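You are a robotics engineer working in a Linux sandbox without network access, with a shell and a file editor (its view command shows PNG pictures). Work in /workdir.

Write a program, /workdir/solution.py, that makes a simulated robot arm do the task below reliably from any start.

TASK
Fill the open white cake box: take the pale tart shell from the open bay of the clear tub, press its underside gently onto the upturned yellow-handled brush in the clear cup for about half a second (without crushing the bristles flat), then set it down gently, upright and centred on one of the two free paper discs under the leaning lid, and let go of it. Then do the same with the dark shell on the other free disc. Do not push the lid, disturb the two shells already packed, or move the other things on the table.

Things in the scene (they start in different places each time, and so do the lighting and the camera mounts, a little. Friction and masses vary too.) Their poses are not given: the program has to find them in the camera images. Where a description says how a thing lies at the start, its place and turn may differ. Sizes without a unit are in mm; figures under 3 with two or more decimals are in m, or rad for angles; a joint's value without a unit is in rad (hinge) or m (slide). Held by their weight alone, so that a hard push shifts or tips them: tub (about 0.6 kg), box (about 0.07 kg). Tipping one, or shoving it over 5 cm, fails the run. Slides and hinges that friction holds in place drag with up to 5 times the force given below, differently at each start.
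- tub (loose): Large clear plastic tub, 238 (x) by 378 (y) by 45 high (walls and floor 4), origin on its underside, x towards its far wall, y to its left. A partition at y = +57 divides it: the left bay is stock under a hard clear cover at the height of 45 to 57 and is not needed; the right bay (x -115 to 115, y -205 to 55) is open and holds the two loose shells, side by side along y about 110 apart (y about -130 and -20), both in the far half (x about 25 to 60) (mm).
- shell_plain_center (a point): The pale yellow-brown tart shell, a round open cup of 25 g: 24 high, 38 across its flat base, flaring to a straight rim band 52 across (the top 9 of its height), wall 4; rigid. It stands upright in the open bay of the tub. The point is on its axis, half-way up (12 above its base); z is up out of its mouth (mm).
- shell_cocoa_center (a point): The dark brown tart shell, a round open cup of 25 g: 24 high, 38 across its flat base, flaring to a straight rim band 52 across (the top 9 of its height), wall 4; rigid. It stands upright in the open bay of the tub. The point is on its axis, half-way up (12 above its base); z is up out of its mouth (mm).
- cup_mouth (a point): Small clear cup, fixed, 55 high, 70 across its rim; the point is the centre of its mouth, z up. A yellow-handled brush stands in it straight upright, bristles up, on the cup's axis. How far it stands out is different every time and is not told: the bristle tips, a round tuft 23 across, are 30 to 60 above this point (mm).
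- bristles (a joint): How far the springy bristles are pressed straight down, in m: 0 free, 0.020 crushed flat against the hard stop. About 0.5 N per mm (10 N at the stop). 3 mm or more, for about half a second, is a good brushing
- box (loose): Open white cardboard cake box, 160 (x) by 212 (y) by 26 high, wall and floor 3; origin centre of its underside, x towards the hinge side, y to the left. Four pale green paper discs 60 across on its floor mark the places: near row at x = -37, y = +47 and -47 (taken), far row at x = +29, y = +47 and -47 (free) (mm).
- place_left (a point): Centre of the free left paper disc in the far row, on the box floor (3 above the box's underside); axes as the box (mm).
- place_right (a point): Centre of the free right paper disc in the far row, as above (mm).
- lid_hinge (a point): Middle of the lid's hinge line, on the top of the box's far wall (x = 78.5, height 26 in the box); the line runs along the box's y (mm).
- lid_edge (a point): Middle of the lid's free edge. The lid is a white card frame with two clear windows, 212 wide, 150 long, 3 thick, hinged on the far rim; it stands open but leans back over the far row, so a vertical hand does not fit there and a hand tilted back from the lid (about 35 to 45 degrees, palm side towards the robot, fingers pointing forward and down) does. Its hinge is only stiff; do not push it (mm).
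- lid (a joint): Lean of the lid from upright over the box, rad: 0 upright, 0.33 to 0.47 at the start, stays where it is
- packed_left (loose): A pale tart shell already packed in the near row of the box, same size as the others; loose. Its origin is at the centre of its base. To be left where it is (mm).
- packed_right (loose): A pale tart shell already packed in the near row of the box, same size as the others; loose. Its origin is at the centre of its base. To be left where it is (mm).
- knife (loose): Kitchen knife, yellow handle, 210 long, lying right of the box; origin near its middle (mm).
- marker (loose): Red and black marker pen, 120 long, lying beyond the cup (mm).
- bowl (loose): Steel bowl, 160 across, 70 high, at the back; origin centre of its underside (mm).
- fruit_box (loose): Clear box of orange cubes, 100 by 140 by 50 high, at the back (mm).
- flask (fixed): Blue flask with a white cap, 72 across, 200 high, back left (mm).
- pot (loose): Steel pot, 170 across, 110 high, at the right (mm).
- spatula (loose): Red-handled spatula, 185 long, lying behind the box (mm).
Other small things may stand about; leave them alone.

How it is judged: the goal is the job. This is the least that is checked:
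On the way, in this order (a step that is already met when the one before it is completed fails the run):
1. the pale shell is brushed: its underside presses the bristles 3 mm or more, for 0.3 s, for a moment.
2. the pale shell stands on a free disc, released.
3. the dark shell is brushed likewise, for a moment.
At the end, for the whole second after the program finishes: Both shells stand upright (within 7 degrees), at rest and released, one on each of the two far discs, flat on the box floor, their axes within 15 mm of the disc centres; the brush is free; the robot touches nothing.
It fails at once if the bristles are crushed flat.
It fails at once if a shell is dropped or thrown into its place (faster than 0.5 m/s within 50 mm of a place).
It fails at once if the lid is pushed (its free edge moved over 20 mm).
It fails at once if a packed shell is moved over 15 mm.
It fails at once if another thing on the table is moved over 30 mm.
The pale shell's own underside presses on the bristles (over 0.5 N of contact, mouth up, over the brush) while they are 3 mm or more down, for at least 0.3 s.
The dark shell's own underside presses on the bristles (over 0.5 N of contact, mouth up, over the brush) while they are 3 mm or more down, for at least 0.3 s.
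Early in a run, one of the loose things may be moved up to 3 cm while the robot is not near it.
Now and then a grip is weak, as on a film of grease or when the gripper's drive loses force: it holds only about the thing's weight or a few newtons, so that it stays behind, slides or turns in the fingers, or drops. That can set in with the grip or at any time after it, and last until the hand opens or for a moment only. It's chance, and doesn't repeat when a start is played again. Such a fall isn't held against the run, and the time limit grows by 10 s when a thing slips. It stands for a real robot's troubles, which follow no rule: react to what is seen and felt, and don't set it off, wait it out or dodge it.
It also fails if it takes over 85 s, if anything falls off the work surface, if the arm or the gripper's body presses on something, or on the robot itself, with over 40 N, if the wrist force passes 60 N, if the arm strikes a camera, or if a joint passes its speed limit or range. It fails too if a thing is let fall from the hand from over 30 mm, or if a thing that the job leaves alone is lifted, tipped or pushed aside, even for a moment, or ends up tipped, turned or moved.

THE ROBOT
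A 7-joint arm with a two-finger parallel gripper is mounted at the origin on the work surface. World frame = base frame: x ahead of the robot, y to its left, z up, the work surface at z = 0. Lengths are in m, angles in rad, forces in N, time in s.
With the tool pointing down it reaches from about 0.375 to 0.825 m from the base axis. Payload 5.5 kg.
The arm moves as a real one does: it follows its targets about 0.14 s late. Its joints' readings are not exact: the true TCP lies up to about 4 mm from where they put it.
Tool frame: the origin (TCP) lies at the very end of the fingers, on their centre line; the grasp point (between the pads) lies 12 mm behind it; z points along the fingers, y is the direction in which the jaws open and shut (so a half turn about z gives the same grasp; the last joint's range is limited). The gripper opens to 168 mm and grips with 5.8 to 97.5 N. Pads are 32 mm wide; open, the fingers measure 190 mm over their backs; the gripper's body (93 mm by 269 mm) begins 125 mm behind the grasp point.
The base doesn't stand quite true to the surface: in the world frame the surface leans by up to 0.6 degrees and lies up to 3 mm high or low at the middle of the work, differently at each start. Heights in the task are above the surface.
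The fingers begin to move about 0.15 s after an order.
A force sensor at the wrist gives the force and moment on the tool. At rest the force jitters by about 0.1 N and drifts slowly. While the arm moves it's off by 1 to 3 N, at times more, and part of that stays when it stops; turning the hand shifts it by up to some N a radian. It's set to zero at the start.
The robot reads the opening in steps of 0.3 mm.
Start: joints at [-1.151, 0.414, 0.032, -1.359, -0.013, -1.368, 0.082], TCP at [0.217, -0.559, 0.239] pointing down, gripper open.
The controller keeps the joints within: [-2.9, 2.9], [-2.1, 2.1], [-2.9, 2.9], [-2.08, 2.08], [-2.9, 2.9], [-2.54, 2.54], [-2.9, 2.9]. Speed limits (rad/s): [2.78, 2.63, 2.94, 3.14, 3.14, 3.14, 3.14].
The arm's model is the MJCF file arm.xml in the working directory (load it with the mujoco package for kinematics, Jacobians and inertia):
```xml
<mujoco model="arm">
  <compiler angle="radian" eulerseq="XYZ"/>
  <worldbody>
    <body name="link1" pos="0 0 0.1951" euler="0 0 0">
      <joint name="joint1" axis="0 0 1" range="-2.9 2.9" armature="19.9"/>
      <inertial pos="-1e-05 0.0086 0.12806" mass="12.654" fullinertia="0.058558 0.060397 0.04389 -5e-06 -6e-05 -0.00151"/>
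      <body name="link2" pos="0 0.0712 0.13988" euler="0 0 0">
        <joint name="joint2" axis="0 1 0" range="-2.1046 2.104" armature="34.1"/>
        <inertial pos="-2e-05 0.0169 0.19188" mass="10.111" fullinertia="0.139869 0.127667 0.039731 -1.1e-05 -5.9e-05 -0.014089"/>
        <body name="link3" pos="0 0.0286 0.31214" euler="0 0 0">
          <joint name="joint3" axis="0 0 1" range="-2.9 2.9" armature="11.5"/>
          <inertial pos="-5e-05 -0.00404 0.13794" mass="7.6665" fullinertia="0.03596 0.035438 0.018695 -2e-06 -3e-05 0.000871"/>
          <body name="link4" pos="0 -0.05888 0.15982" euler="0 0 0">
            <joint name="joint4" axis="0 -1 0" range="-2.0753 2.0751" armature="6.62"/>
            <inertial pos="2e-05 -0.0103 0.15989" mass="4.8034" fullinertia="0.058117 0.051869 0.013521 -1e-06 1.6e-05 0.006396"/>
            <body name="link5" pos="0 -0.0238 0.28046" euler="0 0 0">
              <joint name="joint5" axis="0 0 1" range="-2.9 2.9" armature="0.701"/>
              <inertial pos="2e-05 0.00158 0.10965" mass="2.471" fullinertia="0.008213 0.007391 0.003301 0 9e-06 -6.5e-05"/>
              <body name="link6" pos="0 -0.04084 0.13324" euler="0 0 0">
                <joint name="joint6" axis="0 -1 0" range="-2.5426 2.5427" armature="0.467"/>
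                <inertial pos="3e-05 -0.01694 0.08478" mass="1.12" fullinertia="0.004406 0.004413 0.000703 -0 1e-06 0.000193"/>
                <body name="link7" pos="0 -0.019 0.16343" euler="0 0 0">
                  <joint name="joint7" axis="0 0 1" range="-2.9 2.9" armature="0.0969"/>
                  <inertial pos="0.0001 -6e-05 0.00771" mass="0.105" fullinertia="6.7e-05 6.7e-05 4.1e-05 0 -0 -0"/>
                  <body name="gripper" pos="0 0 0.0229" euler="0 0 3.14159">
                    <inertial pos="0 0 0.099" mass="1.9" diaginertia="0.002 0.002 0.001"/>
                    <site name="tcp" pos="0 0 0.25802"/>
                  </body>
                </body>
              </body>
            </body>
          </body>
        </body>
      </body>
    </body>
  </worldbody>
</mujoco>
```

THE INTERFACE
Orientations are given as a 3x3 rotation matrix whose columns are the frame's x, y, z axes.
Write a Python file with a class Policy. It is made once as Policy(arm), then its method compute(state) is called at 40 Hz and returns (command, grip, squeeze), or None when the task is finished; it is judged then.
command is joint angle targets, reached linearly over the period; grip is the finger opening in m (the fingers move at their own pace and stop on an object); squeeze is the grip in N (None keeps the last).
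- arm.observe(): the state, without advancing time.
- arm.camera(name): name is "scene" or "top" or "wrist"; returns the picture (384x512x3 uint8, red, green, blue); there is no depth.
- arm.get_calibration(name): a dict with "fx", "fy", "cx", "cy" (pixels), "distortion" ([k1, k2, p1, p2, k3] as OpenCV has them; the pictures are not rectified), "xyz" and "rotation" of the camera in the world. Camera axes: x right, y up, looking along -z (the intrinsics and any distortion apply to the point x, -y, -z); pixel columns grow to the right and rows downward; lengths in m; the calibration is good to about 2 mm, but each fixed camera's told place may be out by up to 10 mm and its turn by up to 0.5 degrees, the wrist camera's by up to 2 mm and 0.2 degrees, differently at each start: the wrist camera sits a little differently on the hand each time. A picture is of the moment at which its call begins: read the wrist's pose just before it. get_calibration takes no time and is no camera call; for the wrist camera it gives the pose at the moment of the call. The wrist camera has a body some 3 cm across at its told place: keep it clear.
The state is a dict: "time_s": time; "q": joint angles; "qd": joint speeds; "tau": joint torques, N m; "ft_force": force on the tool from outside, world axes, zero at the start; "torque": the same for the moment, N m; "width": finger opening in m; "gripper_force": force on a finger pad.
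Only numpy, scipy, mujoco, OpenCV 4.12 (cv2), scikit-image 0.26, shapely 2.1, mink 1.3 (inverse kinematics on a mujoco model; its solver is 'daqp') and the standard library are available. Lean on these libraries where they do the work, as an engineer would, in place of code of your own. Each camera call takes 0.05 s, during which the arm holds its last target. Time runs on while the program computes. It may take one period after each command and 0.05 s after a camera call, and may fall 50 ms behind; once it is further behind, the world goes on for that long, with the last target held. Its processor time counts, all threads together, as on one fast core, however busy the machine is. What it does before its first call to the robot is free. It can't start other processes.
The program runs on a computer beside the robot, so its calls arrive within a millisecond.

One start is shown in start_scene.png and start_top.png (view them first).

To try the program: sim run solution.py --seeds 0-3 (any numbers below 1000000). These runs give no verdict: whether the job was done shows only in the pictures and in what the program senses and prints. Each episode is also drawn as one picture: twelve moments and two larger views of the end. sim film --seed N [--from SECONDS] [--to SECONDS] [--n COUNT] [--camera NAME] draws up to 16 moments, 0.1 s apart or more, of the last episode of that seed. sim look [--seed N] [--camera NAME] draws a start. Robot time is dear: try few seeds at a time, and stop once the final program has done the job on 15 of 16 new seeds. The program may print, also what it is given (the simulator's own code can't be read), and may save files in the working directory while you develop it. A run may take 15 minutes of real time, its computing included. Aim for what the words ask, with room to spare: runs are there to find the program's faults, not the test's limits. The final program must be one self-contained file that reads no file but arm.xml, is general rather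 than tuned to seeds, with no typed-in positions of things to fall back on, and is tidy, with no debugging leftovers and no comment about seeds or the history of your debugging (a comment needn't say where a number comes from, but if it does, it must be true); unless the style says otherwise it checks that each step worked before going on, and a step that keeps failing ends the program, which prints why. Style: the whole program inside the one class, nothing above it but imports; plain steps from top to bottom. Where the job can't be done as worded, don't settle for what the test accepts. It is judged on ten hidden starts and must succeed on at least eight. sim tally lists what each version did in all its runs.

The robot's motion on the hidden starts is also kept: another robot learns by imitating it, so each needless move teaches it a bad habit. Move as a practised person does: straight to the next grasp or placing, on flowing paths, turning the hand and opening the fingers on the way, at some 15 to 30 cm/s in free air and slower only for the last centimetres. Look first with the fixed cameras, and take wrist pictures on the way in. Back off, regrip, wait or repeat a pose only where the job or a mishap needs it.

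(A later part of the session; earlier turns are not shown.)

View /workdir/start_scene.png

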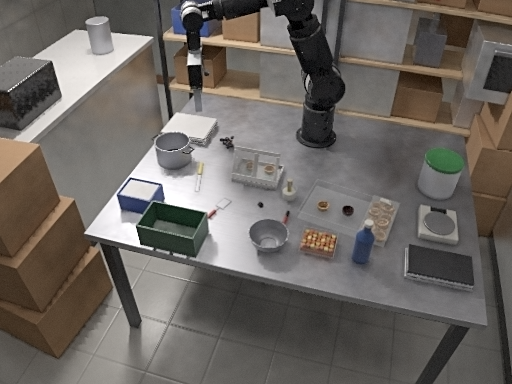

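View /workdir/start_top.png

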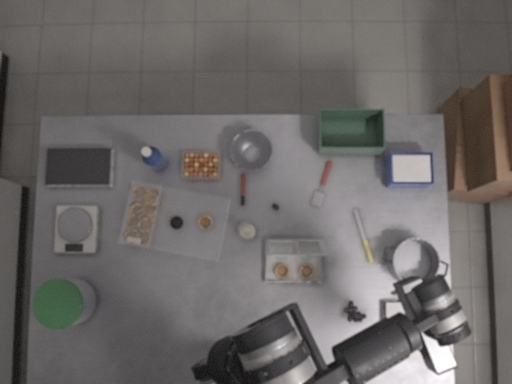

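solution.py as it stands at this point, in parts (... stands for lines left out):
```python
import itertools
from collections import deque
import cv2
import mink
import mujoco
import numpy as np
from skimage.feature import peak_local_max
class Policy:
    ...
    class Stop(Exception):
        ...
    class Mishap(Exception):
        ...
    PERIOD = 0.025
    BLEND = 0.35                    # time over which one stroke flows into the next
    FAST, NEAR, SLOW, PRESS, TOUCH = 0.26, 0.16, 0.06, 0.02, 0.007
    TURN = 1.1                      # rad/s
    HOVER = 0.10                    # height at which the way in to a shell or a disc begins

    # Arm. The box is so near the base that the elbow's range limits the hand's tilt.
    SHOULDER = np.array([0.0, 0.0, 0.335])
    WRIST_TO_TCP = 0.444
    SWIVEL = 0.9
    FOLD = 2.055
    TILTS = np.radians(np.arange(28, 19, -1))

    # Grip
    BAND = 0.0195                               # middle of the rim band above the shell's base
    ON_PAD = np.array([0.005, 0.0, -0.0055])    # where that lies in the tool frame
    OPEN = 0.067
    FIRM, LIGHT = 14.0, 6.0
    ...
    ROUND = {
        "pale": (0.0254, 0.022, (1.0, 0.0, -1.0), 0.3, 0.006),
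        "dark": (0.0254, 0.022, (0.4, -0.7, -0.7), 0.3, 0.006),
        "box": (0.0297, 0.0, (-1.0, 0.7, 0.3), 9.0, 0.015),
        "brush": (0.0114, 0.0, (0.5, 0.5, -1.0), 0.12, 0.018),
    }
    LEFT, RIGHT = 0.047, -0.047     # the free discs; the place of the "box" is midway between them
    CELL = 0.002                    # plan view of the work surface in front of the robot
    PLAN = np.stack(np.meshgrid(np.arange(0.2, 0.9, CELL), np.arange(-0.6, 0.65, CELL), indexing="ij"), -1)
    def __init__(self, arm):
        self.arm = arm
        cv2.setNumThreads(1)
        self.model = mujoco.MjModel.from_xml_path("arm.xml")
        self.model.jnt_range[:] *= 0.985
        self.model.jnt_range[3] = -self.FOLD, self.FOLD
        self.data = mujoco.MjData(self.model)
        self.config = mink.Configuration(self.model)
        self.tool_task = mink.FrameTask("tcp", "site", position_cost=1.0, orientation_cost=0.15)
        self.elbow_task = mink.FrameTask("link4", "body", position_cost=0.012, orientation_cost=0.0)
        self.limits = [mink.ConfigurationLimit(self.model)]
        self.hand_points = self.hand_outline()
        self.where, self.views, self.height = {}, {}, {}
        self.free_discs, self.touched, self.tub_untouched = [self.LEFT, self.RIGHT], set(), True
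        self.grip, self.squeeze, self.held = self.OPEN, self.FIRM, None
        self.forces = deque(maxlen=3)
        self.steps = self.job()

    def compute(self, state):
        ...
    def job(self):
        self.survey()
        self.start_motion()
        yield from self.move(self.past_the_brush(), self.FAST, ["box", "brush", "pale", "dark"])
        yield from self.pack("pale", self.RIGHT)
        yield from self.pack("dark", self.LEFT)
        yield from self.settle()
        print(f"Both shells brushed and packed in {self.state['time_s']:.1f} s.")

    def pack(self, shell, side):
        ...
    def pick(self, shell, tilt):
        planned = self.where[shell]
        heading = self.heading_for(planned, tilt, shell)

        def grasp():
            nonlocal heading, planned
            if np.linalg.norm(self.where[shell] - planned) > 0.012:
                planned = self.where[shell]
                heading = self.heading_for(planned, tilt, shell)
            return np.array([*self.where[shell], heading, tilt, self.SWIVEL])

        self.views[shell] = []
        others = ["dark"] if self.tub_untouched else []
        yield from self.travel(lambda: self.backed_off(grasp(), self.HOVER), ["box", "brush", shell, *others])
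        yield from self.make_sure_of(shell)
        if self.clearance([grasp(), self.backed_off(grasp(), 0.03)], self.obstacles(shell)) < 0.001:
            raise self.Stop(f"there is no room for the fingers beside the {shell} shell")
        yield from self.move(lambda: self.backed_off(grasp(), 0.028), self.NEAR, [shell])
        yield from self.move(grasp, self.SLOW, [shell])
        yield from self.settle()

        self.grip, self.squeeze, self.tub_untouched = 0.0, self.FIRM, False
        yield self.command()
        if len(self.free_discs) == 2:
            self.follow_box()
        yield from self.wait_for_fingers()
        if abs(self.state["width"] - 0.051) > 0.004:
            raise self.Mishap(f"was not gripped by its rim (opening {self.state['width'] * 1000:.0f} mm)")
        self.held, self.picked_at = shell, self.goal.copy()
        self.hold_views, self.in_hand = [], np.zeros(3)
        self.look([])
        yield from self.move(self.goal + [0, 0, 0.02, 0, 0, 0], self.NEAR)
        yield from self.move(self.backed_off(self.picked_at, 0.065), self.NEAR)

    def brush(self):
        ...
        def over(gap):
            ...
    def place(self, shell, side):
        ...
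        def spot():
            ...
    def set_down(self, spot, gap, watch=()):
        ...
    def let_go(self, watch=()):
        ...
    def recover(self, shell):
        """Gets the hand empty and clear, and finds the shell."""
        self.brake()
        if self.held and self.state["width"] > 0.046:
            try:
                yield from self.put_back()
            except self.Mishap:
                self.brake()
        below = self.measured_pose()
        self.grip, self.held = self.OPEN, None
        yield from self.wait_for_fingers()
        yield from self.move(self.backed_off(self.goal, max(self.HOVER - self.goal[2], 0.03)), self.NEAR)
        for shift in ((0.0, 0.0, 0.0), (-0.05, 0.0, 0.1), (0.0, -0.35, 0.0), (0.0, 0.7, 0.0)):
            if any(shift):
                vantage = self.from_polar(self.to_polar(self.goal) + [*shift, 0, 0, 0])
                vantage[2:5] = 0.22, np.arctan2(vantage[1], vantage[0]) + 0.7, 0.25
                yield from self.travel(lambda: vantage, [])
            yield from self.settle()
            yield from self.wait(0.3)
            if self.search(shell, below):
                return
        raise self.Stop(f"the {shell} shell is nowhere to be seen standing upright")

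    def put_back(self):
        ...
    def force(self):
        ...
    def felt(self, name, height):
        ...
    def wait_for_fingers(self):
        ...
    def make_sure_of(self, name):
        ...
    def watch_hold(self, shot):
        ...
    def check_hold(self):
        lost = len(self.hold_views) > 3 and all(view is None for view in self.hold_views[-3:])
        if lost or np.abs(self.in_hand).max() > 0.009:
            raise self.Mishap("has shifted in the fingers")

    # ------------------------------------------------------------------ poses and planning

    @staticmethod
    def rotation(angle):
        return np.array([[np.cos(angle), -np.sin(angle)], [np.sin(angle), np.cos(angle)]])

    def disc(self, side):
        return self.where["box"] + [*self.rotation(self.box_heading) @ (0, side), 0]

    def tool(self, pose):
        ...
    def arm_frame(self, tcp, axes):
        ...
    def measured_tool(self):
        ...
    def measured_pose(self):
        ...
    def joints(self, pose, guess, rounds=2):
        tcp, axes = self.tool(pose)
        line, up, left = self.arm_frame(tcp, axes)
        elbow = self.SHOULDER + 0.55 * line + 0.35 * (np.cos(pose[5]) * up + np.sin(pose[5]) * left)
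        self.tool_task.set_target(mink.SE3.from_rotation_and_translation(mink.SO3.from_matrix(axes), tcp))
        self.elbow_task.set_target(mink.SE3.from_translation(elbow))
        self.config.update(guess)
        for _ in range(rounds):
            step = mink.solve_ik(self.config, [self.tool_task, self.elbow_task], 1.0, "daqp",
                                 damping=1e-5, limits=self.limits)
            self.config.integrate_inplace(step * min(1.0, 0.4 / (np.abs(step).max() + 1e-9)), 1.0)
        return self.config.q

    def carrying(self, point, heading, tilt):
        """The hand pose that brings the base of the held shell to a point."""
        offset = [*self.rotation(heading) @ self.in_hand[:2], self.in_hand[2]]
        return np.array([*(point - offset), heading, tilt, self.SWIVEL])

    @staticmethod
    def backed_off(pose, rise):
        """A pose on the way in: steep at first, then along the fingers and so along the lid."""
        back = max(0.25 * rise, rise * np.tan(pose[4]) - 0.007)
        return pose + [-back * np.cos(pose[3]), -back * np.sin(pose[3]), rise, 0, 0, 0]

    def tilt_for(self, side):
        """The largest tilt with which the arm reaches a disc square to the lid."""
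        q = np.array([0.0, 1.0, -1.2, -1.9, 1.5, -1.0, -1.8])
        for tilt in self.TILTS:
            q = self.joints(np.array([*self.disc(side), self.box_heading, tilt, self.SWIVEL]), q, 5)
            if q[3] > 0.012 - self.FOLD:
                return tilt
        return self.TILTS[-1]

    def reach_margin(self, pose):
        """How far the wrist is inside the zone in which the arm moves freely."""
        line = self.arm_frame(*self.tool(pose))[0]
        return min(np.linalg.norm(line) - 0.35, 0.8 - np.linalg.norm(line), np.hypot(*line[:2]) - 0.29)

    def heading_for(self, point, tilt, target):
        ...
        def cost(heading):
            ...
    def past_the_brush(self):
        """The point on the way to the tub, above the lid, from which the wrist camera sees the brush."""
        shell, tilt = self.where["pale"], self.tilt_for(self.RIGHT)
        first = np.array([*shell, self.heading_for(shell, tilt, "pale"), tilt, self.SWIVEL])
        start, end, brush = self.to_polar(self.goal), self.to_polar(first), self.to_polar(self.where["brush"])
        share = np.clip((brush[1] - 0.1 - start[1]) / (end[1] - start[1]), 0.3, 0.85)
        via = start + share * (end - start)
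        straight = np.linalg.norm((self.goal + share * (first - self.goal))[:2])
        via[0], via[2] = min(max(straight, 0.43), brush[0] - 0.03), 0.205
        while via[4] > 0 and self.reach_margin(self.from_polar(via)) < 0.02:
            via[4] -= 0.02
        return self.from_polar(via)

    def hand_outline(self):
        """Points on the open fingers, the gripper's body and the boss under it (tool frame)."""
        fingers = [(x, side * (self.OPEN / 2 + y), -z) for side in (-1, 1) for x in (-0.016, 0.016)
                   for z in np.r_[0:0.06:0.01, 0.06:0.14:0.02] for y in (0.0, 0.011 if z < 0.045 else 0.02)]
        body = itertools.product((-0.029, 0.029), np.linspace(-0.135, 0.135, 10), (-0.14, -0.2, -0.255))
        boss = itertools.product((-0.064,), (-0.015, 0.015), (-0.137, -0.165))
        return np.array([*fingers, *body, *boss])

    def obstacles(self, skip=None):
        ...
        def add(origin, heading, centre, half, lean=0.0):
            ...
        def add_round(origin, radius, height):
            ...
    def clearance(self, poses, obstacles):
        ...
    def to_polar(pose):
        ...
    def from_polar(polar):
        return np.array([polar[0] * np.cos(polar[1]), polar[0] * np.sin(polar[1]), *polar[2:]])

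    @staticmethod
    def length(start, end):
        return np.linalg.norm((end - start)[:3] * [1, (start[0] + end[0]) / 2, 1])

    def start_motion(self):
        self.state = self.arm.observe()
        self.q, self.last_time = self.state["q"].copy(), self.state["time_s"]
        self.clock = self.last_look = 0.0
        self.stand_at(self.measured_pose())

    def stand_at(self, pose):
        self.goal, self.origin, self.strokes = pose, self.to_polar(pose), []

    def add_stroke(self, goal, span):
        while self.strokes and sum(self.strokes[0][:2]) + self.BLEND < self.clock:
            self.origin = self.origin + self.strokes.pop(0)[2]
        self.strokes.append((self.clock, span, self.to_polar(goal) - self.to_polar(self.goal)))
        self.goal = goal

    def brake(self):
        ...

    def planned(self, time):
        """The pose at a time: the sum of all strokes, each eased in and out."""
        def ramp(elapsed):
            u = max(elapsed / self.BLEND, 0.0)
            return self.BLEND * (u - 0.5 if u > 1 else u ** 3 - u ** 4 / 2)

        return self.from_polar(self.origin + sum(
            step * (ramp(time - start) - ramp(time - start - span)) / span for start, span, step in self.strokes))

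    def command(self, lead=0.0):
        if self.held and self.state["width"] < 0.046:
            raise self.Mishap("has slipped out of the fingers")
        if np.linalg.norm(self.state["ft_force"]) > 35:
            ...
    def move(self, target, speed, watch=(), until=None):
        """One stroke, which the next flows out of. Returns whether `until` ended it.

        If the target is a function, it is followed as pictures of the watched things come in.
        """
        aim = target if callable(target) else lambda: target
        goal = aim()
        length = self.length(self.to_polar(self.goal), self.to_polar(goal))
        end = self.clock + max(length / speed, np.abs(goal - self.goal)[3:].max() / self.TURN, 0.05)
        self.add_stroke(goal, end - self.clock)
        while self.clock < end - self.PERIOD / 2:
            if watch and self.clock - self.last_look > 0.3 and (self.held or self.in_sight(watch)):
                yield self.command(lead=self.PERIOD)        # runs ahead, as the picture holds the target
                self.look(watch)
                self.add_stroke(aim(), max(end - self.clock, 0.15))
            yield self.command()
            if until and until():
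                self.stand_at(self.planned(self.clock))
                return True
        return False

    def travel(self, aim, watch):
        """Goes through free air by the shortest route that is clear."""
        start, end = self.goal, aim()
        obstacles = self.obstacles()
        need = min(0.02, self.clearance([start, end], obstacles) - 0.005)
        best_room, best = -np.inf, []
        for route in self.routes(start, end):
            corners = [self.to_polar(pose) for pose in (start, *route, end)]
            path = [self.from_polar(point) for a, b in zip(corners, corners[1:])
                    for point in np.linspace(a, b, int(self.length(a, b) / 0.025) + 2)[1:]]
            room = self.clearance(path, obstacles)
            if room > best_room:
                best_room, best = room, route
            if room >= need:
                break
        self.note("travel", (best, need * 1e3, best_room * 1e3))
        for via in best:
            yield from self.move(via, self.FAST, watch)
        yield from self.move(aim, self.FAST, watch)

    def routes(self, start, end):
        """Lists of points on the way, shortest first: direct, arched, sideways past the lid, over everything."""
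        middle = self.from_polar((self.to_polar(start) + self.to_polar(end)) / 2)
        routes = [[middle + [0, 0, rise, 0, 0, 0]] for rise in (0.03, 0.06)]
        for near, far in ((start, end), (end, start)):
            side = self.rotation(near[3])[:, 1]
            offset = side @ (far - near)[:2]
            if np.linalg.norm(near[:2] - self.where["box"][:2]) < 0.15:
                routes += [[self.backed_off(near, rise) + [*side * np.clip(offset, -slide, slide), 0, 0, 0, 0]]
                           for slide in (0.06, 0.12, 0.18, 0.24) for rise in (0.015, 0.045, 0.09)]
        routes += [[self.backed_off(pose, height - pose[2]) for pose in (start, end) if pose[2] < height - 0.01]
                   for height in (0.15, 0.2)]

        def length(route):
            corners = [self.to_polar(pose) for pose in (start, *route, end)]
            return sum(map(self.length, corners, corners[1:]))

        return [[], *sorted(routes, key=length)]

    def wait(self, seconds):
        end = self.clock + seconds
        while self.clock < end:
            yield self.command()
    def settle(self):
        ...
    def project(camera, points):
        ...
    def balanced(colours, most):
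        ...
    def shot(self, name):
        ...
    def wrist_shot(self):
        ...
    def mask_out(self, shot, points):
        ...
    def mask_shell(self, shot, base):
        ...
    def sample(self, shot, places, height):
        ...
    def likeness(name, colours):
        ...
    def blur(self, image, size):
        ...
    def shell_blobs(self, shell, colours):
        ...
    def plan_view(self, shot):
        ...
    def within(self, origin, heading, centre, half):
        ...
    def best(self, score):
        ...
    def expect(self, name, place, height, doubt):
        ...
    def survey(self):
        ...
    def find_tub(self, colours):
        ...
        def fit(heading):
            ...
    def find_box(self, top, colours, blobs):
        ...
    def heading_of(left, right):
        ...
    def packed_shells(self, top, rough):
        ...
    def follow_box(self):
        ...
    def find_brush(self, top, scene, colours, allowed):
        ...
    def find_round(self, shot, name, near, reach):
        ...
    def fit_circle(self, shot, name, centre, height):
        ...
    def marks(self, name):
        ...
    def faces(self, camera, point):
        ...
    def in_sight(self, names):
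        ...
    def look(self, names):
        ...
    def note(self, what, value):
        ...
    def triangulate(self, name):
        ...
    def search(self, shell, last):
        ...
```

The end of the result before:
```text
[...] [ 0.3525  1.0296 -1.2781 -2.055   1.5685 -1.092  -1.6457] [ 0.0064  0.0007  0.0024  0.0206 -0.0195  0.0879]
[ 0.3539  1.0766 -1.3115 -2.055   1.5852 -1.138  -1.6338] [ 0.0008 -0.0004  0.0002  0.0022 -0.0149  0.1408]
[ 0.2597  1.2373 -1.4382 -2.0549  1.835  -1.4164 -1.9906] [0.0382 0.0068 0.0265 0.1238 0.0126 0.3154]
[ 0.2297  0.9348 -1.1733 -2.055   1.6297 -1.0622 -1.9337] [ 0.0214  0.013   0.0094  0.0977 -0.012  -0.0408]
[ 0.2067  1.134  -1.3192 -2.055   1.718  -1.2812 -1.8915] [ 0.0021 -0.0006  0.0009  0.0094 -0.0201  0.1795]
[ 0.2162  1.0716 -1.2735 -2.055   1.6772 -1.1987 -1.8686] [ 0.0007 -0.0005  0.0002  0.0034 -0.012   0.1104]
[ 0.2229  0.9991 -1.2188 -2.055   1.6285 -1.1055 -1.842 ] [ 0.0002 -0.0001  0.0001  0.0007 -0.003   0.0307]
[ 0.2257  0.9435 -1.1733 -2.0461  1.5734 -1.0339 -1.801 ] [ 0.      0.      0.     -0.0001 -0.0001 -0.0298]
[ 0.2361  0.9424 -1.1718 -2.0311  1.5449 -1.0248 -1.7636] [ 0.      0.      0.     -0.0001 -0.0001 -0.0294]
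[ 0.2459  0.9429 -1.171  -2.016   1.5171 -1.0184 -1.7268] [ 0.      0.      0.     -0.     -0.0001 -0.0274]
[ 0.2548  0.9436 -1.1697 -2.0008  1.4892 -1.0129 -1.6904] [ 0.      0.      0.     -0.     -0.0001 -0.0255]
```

```bash
cd /workdir; python - <<'E'
s=open('solution.py').read()
def cut(a,b,new=''):
    global s
    i=s.index(a);j=s.index(b,i);s=s[:i]+new+s[j:]
cut('    @staticmethod\n    def to_polar','    def start_motion')
s=s.replace("pose, self.to_polar(pose), []","pose, pose, []").replace("self.to_polar(goal) - self.to_polar(self.goal)))","goal - self.goal))")
s=s.replace('''        return self.from_polar(self.origin + sum(
            step * (ramp(time - start) - ramp(time - start - span)) / span for start, span, step in self.strokes))''','''        return self.origin + sum(step * (ramp(time - start) - ramp(time - start - span)) / span
                                 for start, span, step in self.strokes)''')
cut("        length = self.length(self.to_polar(self.goal)","        self.add_stroke(goal, end",'''        step = goal - self.goal
        end = self.clock + max(np.linalg.norm(step[:3]) / speed, np.abs(step[3:]).max() / self.TURN, 0.05)
''')
cut("    def travel(","    def wait(",'''    def travel(self, aim, watch):
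        """Goes through free air by the shortest route that is clear and within reach."""
        start, end = self.goal, aim()
        obstacles = self.obstacles()
        need = min(0.018, self.clearance([start, end], obstacles) - 0.006)
        least_reach = min(0.0, self.reach_margin(start), self.reach_margin(end)) - 0.025
        best_room, best = -np.inf, []
        for route in self.routes(start, end):
            path = [pose for a, b in zip([start, *route], [*route, end])
                    for pose in np.linspace(a, b, int(np.linalg.norm((b - a)[:3]) / 0.025) + 2)[1:]]
            out_of_reach = max(0.0, least_reach - min(map(self.reach_margin, path[::2])))
            room = min(self.clearance(path, obstacles), need) - 0.4 * out_of_reach
            if room > best_room:
                best_room, best = room, route
            if room >= need:
                break
        self.note("travel", (best, need * 1e3, best_room * 1e3))
        for via in best:
            yield from self.move(via, self.FAST, watch)
        yield from self.move(aim, self.FAST, watch)

    def routes(self, start, end):
        """Lists of points on the way, shortest first: direct, arched, sideways past the lid, over everything."""
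        middle = (start + end) / 2
        outward = middle[:2] / np.linalg.norm(middle[:2])
        routes = [[middle + [*outward * out, rise, 0, 0, 0]] for out in (0.0, 0.04) for rise in (0.0, 0.035, 0.07) if out or rise]
        for near, far in ((start, end), (end, start)):
            side = self.rotation(near[3])[:, 1]
            if np.linalg.norm(near[:2] - self.where["box"][:2]) < 0.15:
                slides = {np.clip(side @ (far - near)[:2], -slide, slide) for slide in (0.06, 0.12, 0.18, 0.24)}
                routes += [[self.backed_off(near, rise) + [*side * slide, 0, turn, 0, 0]]
                           for slide in slides for rise, turn in ((0.015, 0.0), (0.045, 0.2), (0.09, 0.4))]
        routes += [[self.backed_off(pose, height - pose[2]) for pose in (start, end) if pose[2] < height - 0.01]
                   for height in (0.15, 0.2)]
        routes.sort(key=lambda route: np.linalg.norm(np.diff([start, *route, end], axis=0)[:, :3], axis=1).sum())
        return [[], *routes]

''')
cut("        start, end, brush = self.to_polar","    def hand_outline",'''        brush = self.where["brush"]
        start, end, bearing = (np.arctan2(point[1], point[0]) for point in (self.goal, first, brush))
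        via = self.goal + np.clip((bearing - 0.1 - start) / (end - start), 0.3, 0.85) * (first - self.goal)
        radius = min(max(np.hypot(*via[:2]), 0.43), np.hypot(*brush[:2]) - 0.03)
        via[:3] = *self.rotation(bearing - 0.1) @ (radius, 0), 0.205
        while via[4] > 0 and self.reach_margin(via) < 0.02:
            via[4] -= 0.02
        return via

''')
cut("        for shift in ((0.0, 0.0, 0.0)","            yield from self.settle()\n            yield from self.wait(0.3)",'''        for swing in (None, 0.0, -0.4, 0.4):
            if swing is not None:
                bearing = np.arctan2(below[1], below[0]) + swing
                vantage = np.array([*self.rotation(bearing) @ (0.42, 0), 0.24, bearing + 0.3, 0.1, self.SWIVEL])
                yield from self.travel(lambda: vantage, [])
''')
s=s.replace("orientation_cost=0.15)","orientation_cost=0.1, lm_damping=10.0)").replace("position_cost=0.012","position_cost=0.02").replace("damping=1e-5, limits","damping=1e-4, limits").replace("rounds=2","rounds=3")
cut("        q = np.array([0.0, 1.0, -1.2","    def reach_margin",'''        q, best = np.array([0.0, 1.0, -1.2, -1.9, 1.5, -1.0, -1.8]), self.TILTS[0]
        for tilt in self.TILTS:
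            q = self.joints(np.array([*self.disc(side), self.box_heading, tilt, self.SWIVEL]), q, 20 if tilt == self.TILTS[0] else 3)
            if q[3] < 0.012 - self.FOLD:
                break
            best = tilt
        return best

''')
s=s.replace("np.arange(28, 19, -1)","np.arange(20, 29)")
open('solution.py','w').write(s)
E
grep -n polar solution.py; python mock.py 1
```

```text
0 T23.7 [28, 83, 28, 30] v 2.80 j1 t1.6 err 11.3mm 1.9deg low 0.1 q4 -2.055 q6 -0.82 q7 -2.32 clr 9@21.5 cpu 0.34 0.048 []:18 []:18 [148]:18 [193]:12 []:18 [193]:18 
0 T23.6 [28, 83, 22, 30] v 2.80 j1 t1.6 err 11.3mm 1.5deg low 0.1 q4 -2.055 q6 -0.84 q7 -2.32 clr 8@22.0 cpu 0.25 0.046 []:18 []:18 [193]:18 [193]:12 []:18 [118]:7 
1 T22.9 [28, 69, 28, 41] v 2.80 j1 t1.6 err 10.3mm 1.8deg low 0.1 q4 -2.048 q6 -1.03 q7 -2.09 clr 8@16.0 cpu 0.24 0.027 []:18 []:18 [193]:18 [148]:18 []:18 [193]:18 
1 T23.0 [28, 69, 26, 21] v 2.80 j1 t1.6 err 10.3mm 1.8deg low 0.1 q4 -2.055 q6 -0.83 q7 -2.09 clr 9@10.4 cpu 0.22 0.049 []:18 []:18 [193]:18 [193]:16 []:18 [193]:15 
2 T23.0 [28, 22, 28, 36] v 2.41 j1 t1.4 err 0.2mm 0.1deg low 0.0 q4 -1.990 q6 -0.79 q7 -2.06 clr 9@20.9 cpu 0.24 0.020 []:18 []:18 []:18 [118]:18 []:18 []:18 
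2 T22.8 [28, 22, 28, 36] v 2.41 j1 t1.4 err 0.2mm 0.1deg low 0.0 q4 -2.010 q6 -0.79 q7 -2.06 clr 9@20.6 cpu 0.22 0.029 []:18 []:18 []:18 [118]:18 []:18 []:18 
3 T23.5 [28, 68, 28, 73] v 2.80 j3 t1.4 err 7.5mm 1.6deg low 0.1 q4 -2.055 q6 -1.04 q7 -2.20 clr 9@21.3 cpu 0.30 0.027 []:18 []:18 [148]:18 [118]:18 []:18 [118]:18 
3 T23.4 [28, 68, 28, 73] v 2.80 j3 t1.4 err 7.5mm 1.2deg low 0.1 q4 -2.055 q6 -1.04 q7 -2.20 clr 9@21.3 cpu 0.23 0.034 []:18 []:18 [193]:18 [148]:18 []:18 [148]:18 
4 T22.5 [28, 13, 28, 36] v 2.34 j1 t1.2 err 0.2mm 0.1deg low 0.1 q4 -1.992 q6 -0.78 q7 -2.16 clr 8@15.6 cpu 0.25 0.019 []:18 []:18 []:18 [118]:18 []:18 []:18 
4 T22.2 [28, 13, 28, 36] v 2.34 j1 t1.2 err 0.2mm 0.1deg low 0.1 q4 -1.996 q6 -0.78 q7 -2.16 clr 8@15.4 cpu 0.21 0.016 []:18 []:18 []:18 [118]:18 []:18 []:18 
5 T24.2 [28, 68, 28, 104] v 2.80 j3 t1.5 err 9.0mm 1.0deg low 0.0 q4 -1.970 q6 -1.05 q7 -2.54 clr 9@22.0 cpu 0.24 0.019 []:18 []:18 [118]:18 []:18 []:18 [118]:18 
5 T24.1 [28, 68, 28, 104] v 2.80 j3 t1.5 err 9.0mm 1.0deg low 0.0 q4 -2.006 q6 -0.99 q7 -2.54 clr 9@21.9 cpu 0.24 0.022 []:18 []:18 [118]:18 []:18 []:18 [118]:18 
6 T22.2 [28, 41, 23, 81] v 2.50 j3 t1.3 err 0.2mm 0.1deg low 0.1 q4 -2.040 q6 -1.04 q7 -2.39 clr 8@19.3 cpu 0.21 0.037 []:18 [139]:18 [200, 200]:18 [193]:18 []:18 [200, 200]:9 
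6 T22.7 [26, 36, 20, 81] v 2.35 j3 t1.3 err 0.2mm 0.6deg low 0.6 q4 -2.055 q6 -1.00 q7 -2.31 clr 0@19.8 cpu 0.21 0.036 []:18 [139]:18 [200, 200]:15 [200, 200]:18 []:18 [200, 200]:2 
7 T21.8 [28, 60, 28, 72] v 2.61 j3 t1.2 err 0.3mm 0.1deg low 0.1 q4 -1.979 q6 -1.07 q7 -2.50 clr 9@19.6 cpu 0.23 0.018 []:18 []:18 [118]:18 []:18 []:18 [118]:18 
7 T21.8 [28, 60, 28, 72] v 2.61 j3 t1.2 err 0.3mm 0.1deg low 0.1 q4 -1.979 q6 -1.04 q7 -2.50 clr 9@19.6 cpu 0.25 0.015 []:18 []:18 [118]:18 []:18 []:18 [118]:18 
8 T22.8 [28, 11, 28, 39] v 2.25 j1 t1.2 err 0.2mm 0.1deg low 0.0 q4 -1.947 q6 -0.78 q7 -2.16 clr 9@20.6 cpu 0.23 0.022 []:18 []:18 []:18 [118]:18 []:18 []:18 
8 T22.5 [28, 11, 28, 39] v 2.25 j1 t1.2 err 0.2mm 0.1deg low 0.0 q4 -1.947 q6 -0.78 q7 -2.16 clr 9@20.3 cpu 0.21 0.018 []:18 []:18 []:18 [118]:18 []:18 []:18 
9 T23.1 [28, 60, 28, 78] v 2.52 j3 t1.4 err 0.3mm 0.1deg low 0.1 q4 -1.969 q6 -1.04 q7 -2.30 clr 9@20.9 cpu 0.23 0.019 []:18 []:18 []:18 [138]:18 []:18 []:18 
9 T22.8 [28, 60, 28, 78] v 2.52 j3 t1.4 err 0.3mm 0.1deg low 0.1 q4 -1.987 q6 -1.02 q7 -2.30 clr 9@20.6 cpu 0.23 0.015 []:18 []:18 []:18 []:18 []:18 []:18 
10 T23.9 [28, 74, 28, 84] v 2.43 j3 t1.5 err 0.2mm 0.1deg low 0.1 q4 -2.017 q6 -1.04 q7 -2.60 clr 9@21.7 cpu 0.23 0.022 []:18 []:18 [118]:18 [118]:18 []:18 [118]:18 
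10 T23.8 [28, 74, 28, 84] v 2.43 j3 t1.5 err 0.2mm 0.1deg low 0.1 q4 -2.055 q6 -1.04 q7 -2.60 clr 9@21.6 cpu 0.22 0.023 []:18 []:18 [118]:18 [118]:18 []:18 [148]:18 
11 T22.9 [28, 114, 26, 69] v 2.76 j3 t1.4 err 0.3mm 0.2deg low 0.1 q4 -2.053 q6 -0.82 q7 -2.80 clr 9@10.8 cpu 0.22 0.033 []:18 []:18 [200, 200]:18 []:18 []:18 [118]:15 
11 T22.5 [24, 79, 23, 74] v 2.80 j3 t1.4 err 6.1mm 0.7deg low 0.1 q4 -2.048 q6 -0.78 q7 -2.51 clr 10@20.9 cpu 0.22 0.022 []:18 []:18 [118]:12 []:13 []:18 [118]:10 
12 T23.8 [28, 19, 28, 102] v 2.51 j1 t1.3 err 0.2mm 0.1deg low 0.0 q4 -2.010 q6 -0.81 q7 -2.63 clr 9@21.7 cpu 0.22 0.021 []:18 []:18 [148]:18 [118]:18 []:18 [118]:18 
12 T24.0 [28, 19, 28, 102] v 2.51 j1 t1.3 err 0.2mm 0.1deg low 0.0 q4 -2.031 q6 -0.81 q7 -2.63 clr 9@21.8 cpu 0.23 0.019 []:18 []:18 [148]:18 [118]:18 []:13 [118]:13 
13 T23.6 [28, 17, 28, 100] v 2.20 j1 t1.3 err 0.2mm 0.1deg low 0.0 q4 -1.935 q6 -0.78 q7 -2.44 clr 9@21.4 cpu 0.22 0.027 []:18 []:18 [118]:18 [118]:18 []:18 [118]:18 
13 T23.7 [28, 17, 28, 100] v 2.20 j1 t1.3 err 0.2mm 0.1deg low 0.0 q4 -1.979 q6 -0.78 q7 -2.44 clr 9@10.4 cpu 0.21 0.031 []:18 []:18 [118]:18 [118]:18 []:18 [118]:18 
14 T23.1 [28, 66, 28, 36] v 2.80 j3 t1.4 err 17.5mm 2.3deg low 0.1 q4 -2.044 q6 -0.88 q7 -2.40 clr 9@21.0 cpu 0.21 0.019 []:18 []:18 [118]:18 []:18 []:18 [118]:18 
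14 T22.9 [28, 66, 28, 36] v 2.80 j3 t1.4 err 17.5mm 2.3deg low 0.1 q4 -2.055 q6 -0.79 q7 -2.40 clr 10@20.7 cpu 0.21 0.016 []:18 []:18 [118]:18 []:18 []:18 [118]:18 
15 T22.9 [28, 59, 28, 100] v 2.68 j3 t1.4 err 0.3mm 0.1deg low 0.1 q4 -1.971 q6 -1.04 q7 -2.65 clr 9@20.7 cpu 0.22 0.022 []:18 []:18 [118]:18 []:18 []:18 [118]:18 
15 T22.8 [28, 59, 28, 100] v 2.68 j3 t1.4 err 0.3mm 0.1deg low 0.1 q4 -1.971 q6 -0.94 q7 -2.65 clr 9@10.0 cpu 0.22 0.018 []:18 []:18 [118]:18 []:18 []:18 [118]:18 
16 T22.3 [28, 45, 28, 77] v 2.70 j3 t1.4 err 0.3mm 0.1deg low 0.1 q4 -1.969 q6 -0.80 q7 -2.39 clr 9@20.1 cpu 0.34 0.033 []:18 []:18 [118]:18 []:18 []:18 [118]:18 
16 T22.3 [28, 45, 28, 77] v 2.70 j3 t1.4 err 0.3mm 0.1deg low 0.1 q4 -2.028 q6 -0.72 q7 -2.39 clr 9@20.1 cpu 0.29 0.022 []:18 []:18 [118]:18 []:18 []:18 [118]:18 
17 T20.9 [28, 30, 28, 15] v 2.22 j1 t1.2 err 0.2mm 0.1deg low 0.1 q4 -2.037 q6 -0.81 q7 -2.18 clr 9@18.8 cpu 0.29 0.030 []:18 []:18 []:18 [118]:18 []:18 []:18 
17 T20.7 [28, 30, 28, 15] v 2.22 j1 t1.2 err 0.2mm 0.3deg low 0.1 q4 -2.055 q6 -0.81 q7 -2.18 clr 9@18.6 cpu 0.28 0.025 []:18 []:18 []:18 [118]:18 []:18 []:18 
18 T23.9 [28, 19, 28, 19] v 1.80 j1 t1.2 err 0.1mm 0.1deg low 0.0 q4 -2.038 q6 -0.77 q7 -1.76 clr 9@21.8 cpu 0.27 0.024 []:18 []:18 [118]:18 []:18 []:18 [118]:18 
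18 T23.7 [28, 19, 28, 19] v 1.80 j1 t1.2 err 0.2mm 0.4deg low 0.0 q4 -2.055 q6 -0.77 q7 -1.73 clr 9@21.6 cpu 0.26 0.025 []:18 []:18 [118]:18 []:18 []:18 [118]:18 
19 T21.6 [28, 13, 28, 66] v 2.26 j1 t1.2 err 0.2mm 0.1deg low 0.0 q4 -2.054 q6 -0.81 q7 -2.32 clr 9@19.4 cpu 0.27 0.025 []:18 []:18 [148]:18 [118]:18 []:18 [148]:18 
19 T22.0 [28, 13, 28, 66] v 2.26 j1 t1.2 err 0.8mm 2.0deg low 0.0 q4 -2.055 q6 -0.81 q7 -2.32 clr 9@19.8 cpu 0.26 0.023 []:18 []:14 [118]:12 [118]:18 []:14 [118]:12 
20 T21.2 [28, 15, 28, 23] v 2.30 j1 t1.2 err 0.2mm 0.1deg low 0.0 q4 -1.972 q6 -0.80 q7 -2.06 clr 9@19.1 cpu 0.27 0.021 []:18 []:18 []:18 [118]:18 []:18 []:18 
20 T21.1 [28, 15, 28, 23] v 2.30 j1 t1.2 err 0.2mm 0.1deg low 0.0 q4 -1.983 q6 -0.80 q7 -2.06 clr 9@18.9 cpu 0.21 0.014 []:18 []:18 []:18 []:18 []:18 []:18 
21 T24.6 [28, 26, 28, 106] v 2.72 j1 t1.4 err 0.3mm 0.1deg low 0.1 q4 -2.012 q6 -0.81 q7 -2.53 clr 9@22.4 cpu 0.21 0.051 []:18 []:18 [200, 200]:18 [193]:18 []:18 [200, 200]:18 
21 T24.4 [28, 26, 24, 16] v 2.72 j1 t1.4 err 0.3mm 0.1deg low 0.1 q4 -2.034 q6 -0.81 q7 -2.04 clr 9@11.2 cpu 0.23 0.040 []:18 []:18 [200, 200]:18 [193]:18 []:18 [200, 200]:11 
22 T21.9 [28, 57, 28, 54] v 2.64 j3 t1.2 err 0.3mm 0.1deg low 0.1 q4 -2.000 q6 -0.94 q7 -2.40 clr 9@19.7 cpu 0.21 0.022 []:18 []:18 [118]:18 []:18 []:18 [118]:18 
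22 T21.8 [28, 57, 28, 54] v 2.64 j3 t1.2 err 0.3mm 0.1deg low 0.1 q4 -2.028 q6 -0.84 q7 -2.40 clr 9@19.6 cpu 0.24 0.015 []:18 []:18 [118]:18 []:18 []:18 [118]:18 
23 T22.7 [28, 7, 28, 14] v 2.29 j1 t1.2 err 0.2mm 0.1deg low 0.1 q4 -2.033 q6 -0.79 q7 -1.96 clr 9@20.6 cpu 0.23 0.040 []:18 []:18 [193]:18 [193]:18 []:18 [200, 200]:18 
23 T23.7 [28, 7, 23, 14] v 2.29 j1 t1.2 err 0.2mm 0.1deg low 0.1 q4 -2.055 q6 -0.80 q7 -2.46 clr 9@10.2 cpu 0.21 0.035 []:18 []:18 [200, 200]:18 [193]:18 []:18 [118]:10 
24 T24.2 [28, 33, 27, 47] v 2.35 j1 t1.3 err 0.2mm 0.4deg low 0.1 q4 -2.055 q6 -0.97 q7 -2.22 clr 9@10.2 cpu 0.23 0.049 []:18 []:18 [193]:18 [193]:18 []:18 [200, 200]:17 
24 T24.3 [28, 33, 21, 27] v 2.35 j1 t1.3 err 1.3mm 2.9deg low 0.1 q4 -2.055 q6 -0.85 q7 -2.16 clr 4@21.4 cpu 0.22 0.048 []:18 []:18 [200, 200]:18 [193]:3 []:18 [200, 200]:4 
25 T24.6 [28, 89, 28, 66] v 2.56 j3 t1.5 err 0.3mm 0.1deg low 0.1 q4 -2.041 q6 -1.06 q7 -2.57 clr 9@11.2 cpu 0.20 0.036 []:18 []:18 [193]:18 [193]:18 []:18 [193]:18 
25 T24.7 [28, 89, 20, 61] v 2.56 j3 t1.5 err 0.3mm 0.1deg low 0.0 q4 -2.029 q6 -1.04 q7 -2.57 clr 1@21.9 cpu 0.24 0.046 []:18 []:18 [200, 200]:18 [193]:18 []:18 [200, 200]:2 
26 T22.7 [28, 14, 28, 79] v 2.15 j1 t1.2 err 0.5mm 1.1deg low 0.0 q4 -2.055 q6 -0.77 q7 -2.29 clr 9@10.2 cpu 0.23 0.035 []:18 []:18 [148]:18 [148]:18 []:18 [118]:18 
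26 T23.4 [28, 14, 28, 79] v 2.15 j1 t1.2 err 0.1mm 0.1deg low 0.1 q4 -2.033 q6 -0.77 q7 -2.29 clr 9@21.2 cpu 0.22 0.037 []:18 []:18 [200, 200]:18 [193]:18 []:18 [200, 200]:18 
27 T22.7 [28, 71, 28, 30] v 2.42 j3 t1.4 err 0.2mm 0.1deg low 0.1 q4 -2.006 q6 -0.98 q7 -2.49 clr 9@20.5 cpu 0.24 0.017 []:18 []:18 [118]:18 []:18 []:18 [118]:18 
27 T22.6 [28, 71, 28, 30] v 2.42 j3 t1.4 err 0.2mm 0.1deg low 0.1 q4 -2.035 q6 -0.88 q7 -2.49 clr 9@20.4 cpu 0.21 0.023 []:18 []:18 [118]:18 []:18 []:18 [118]:18
```

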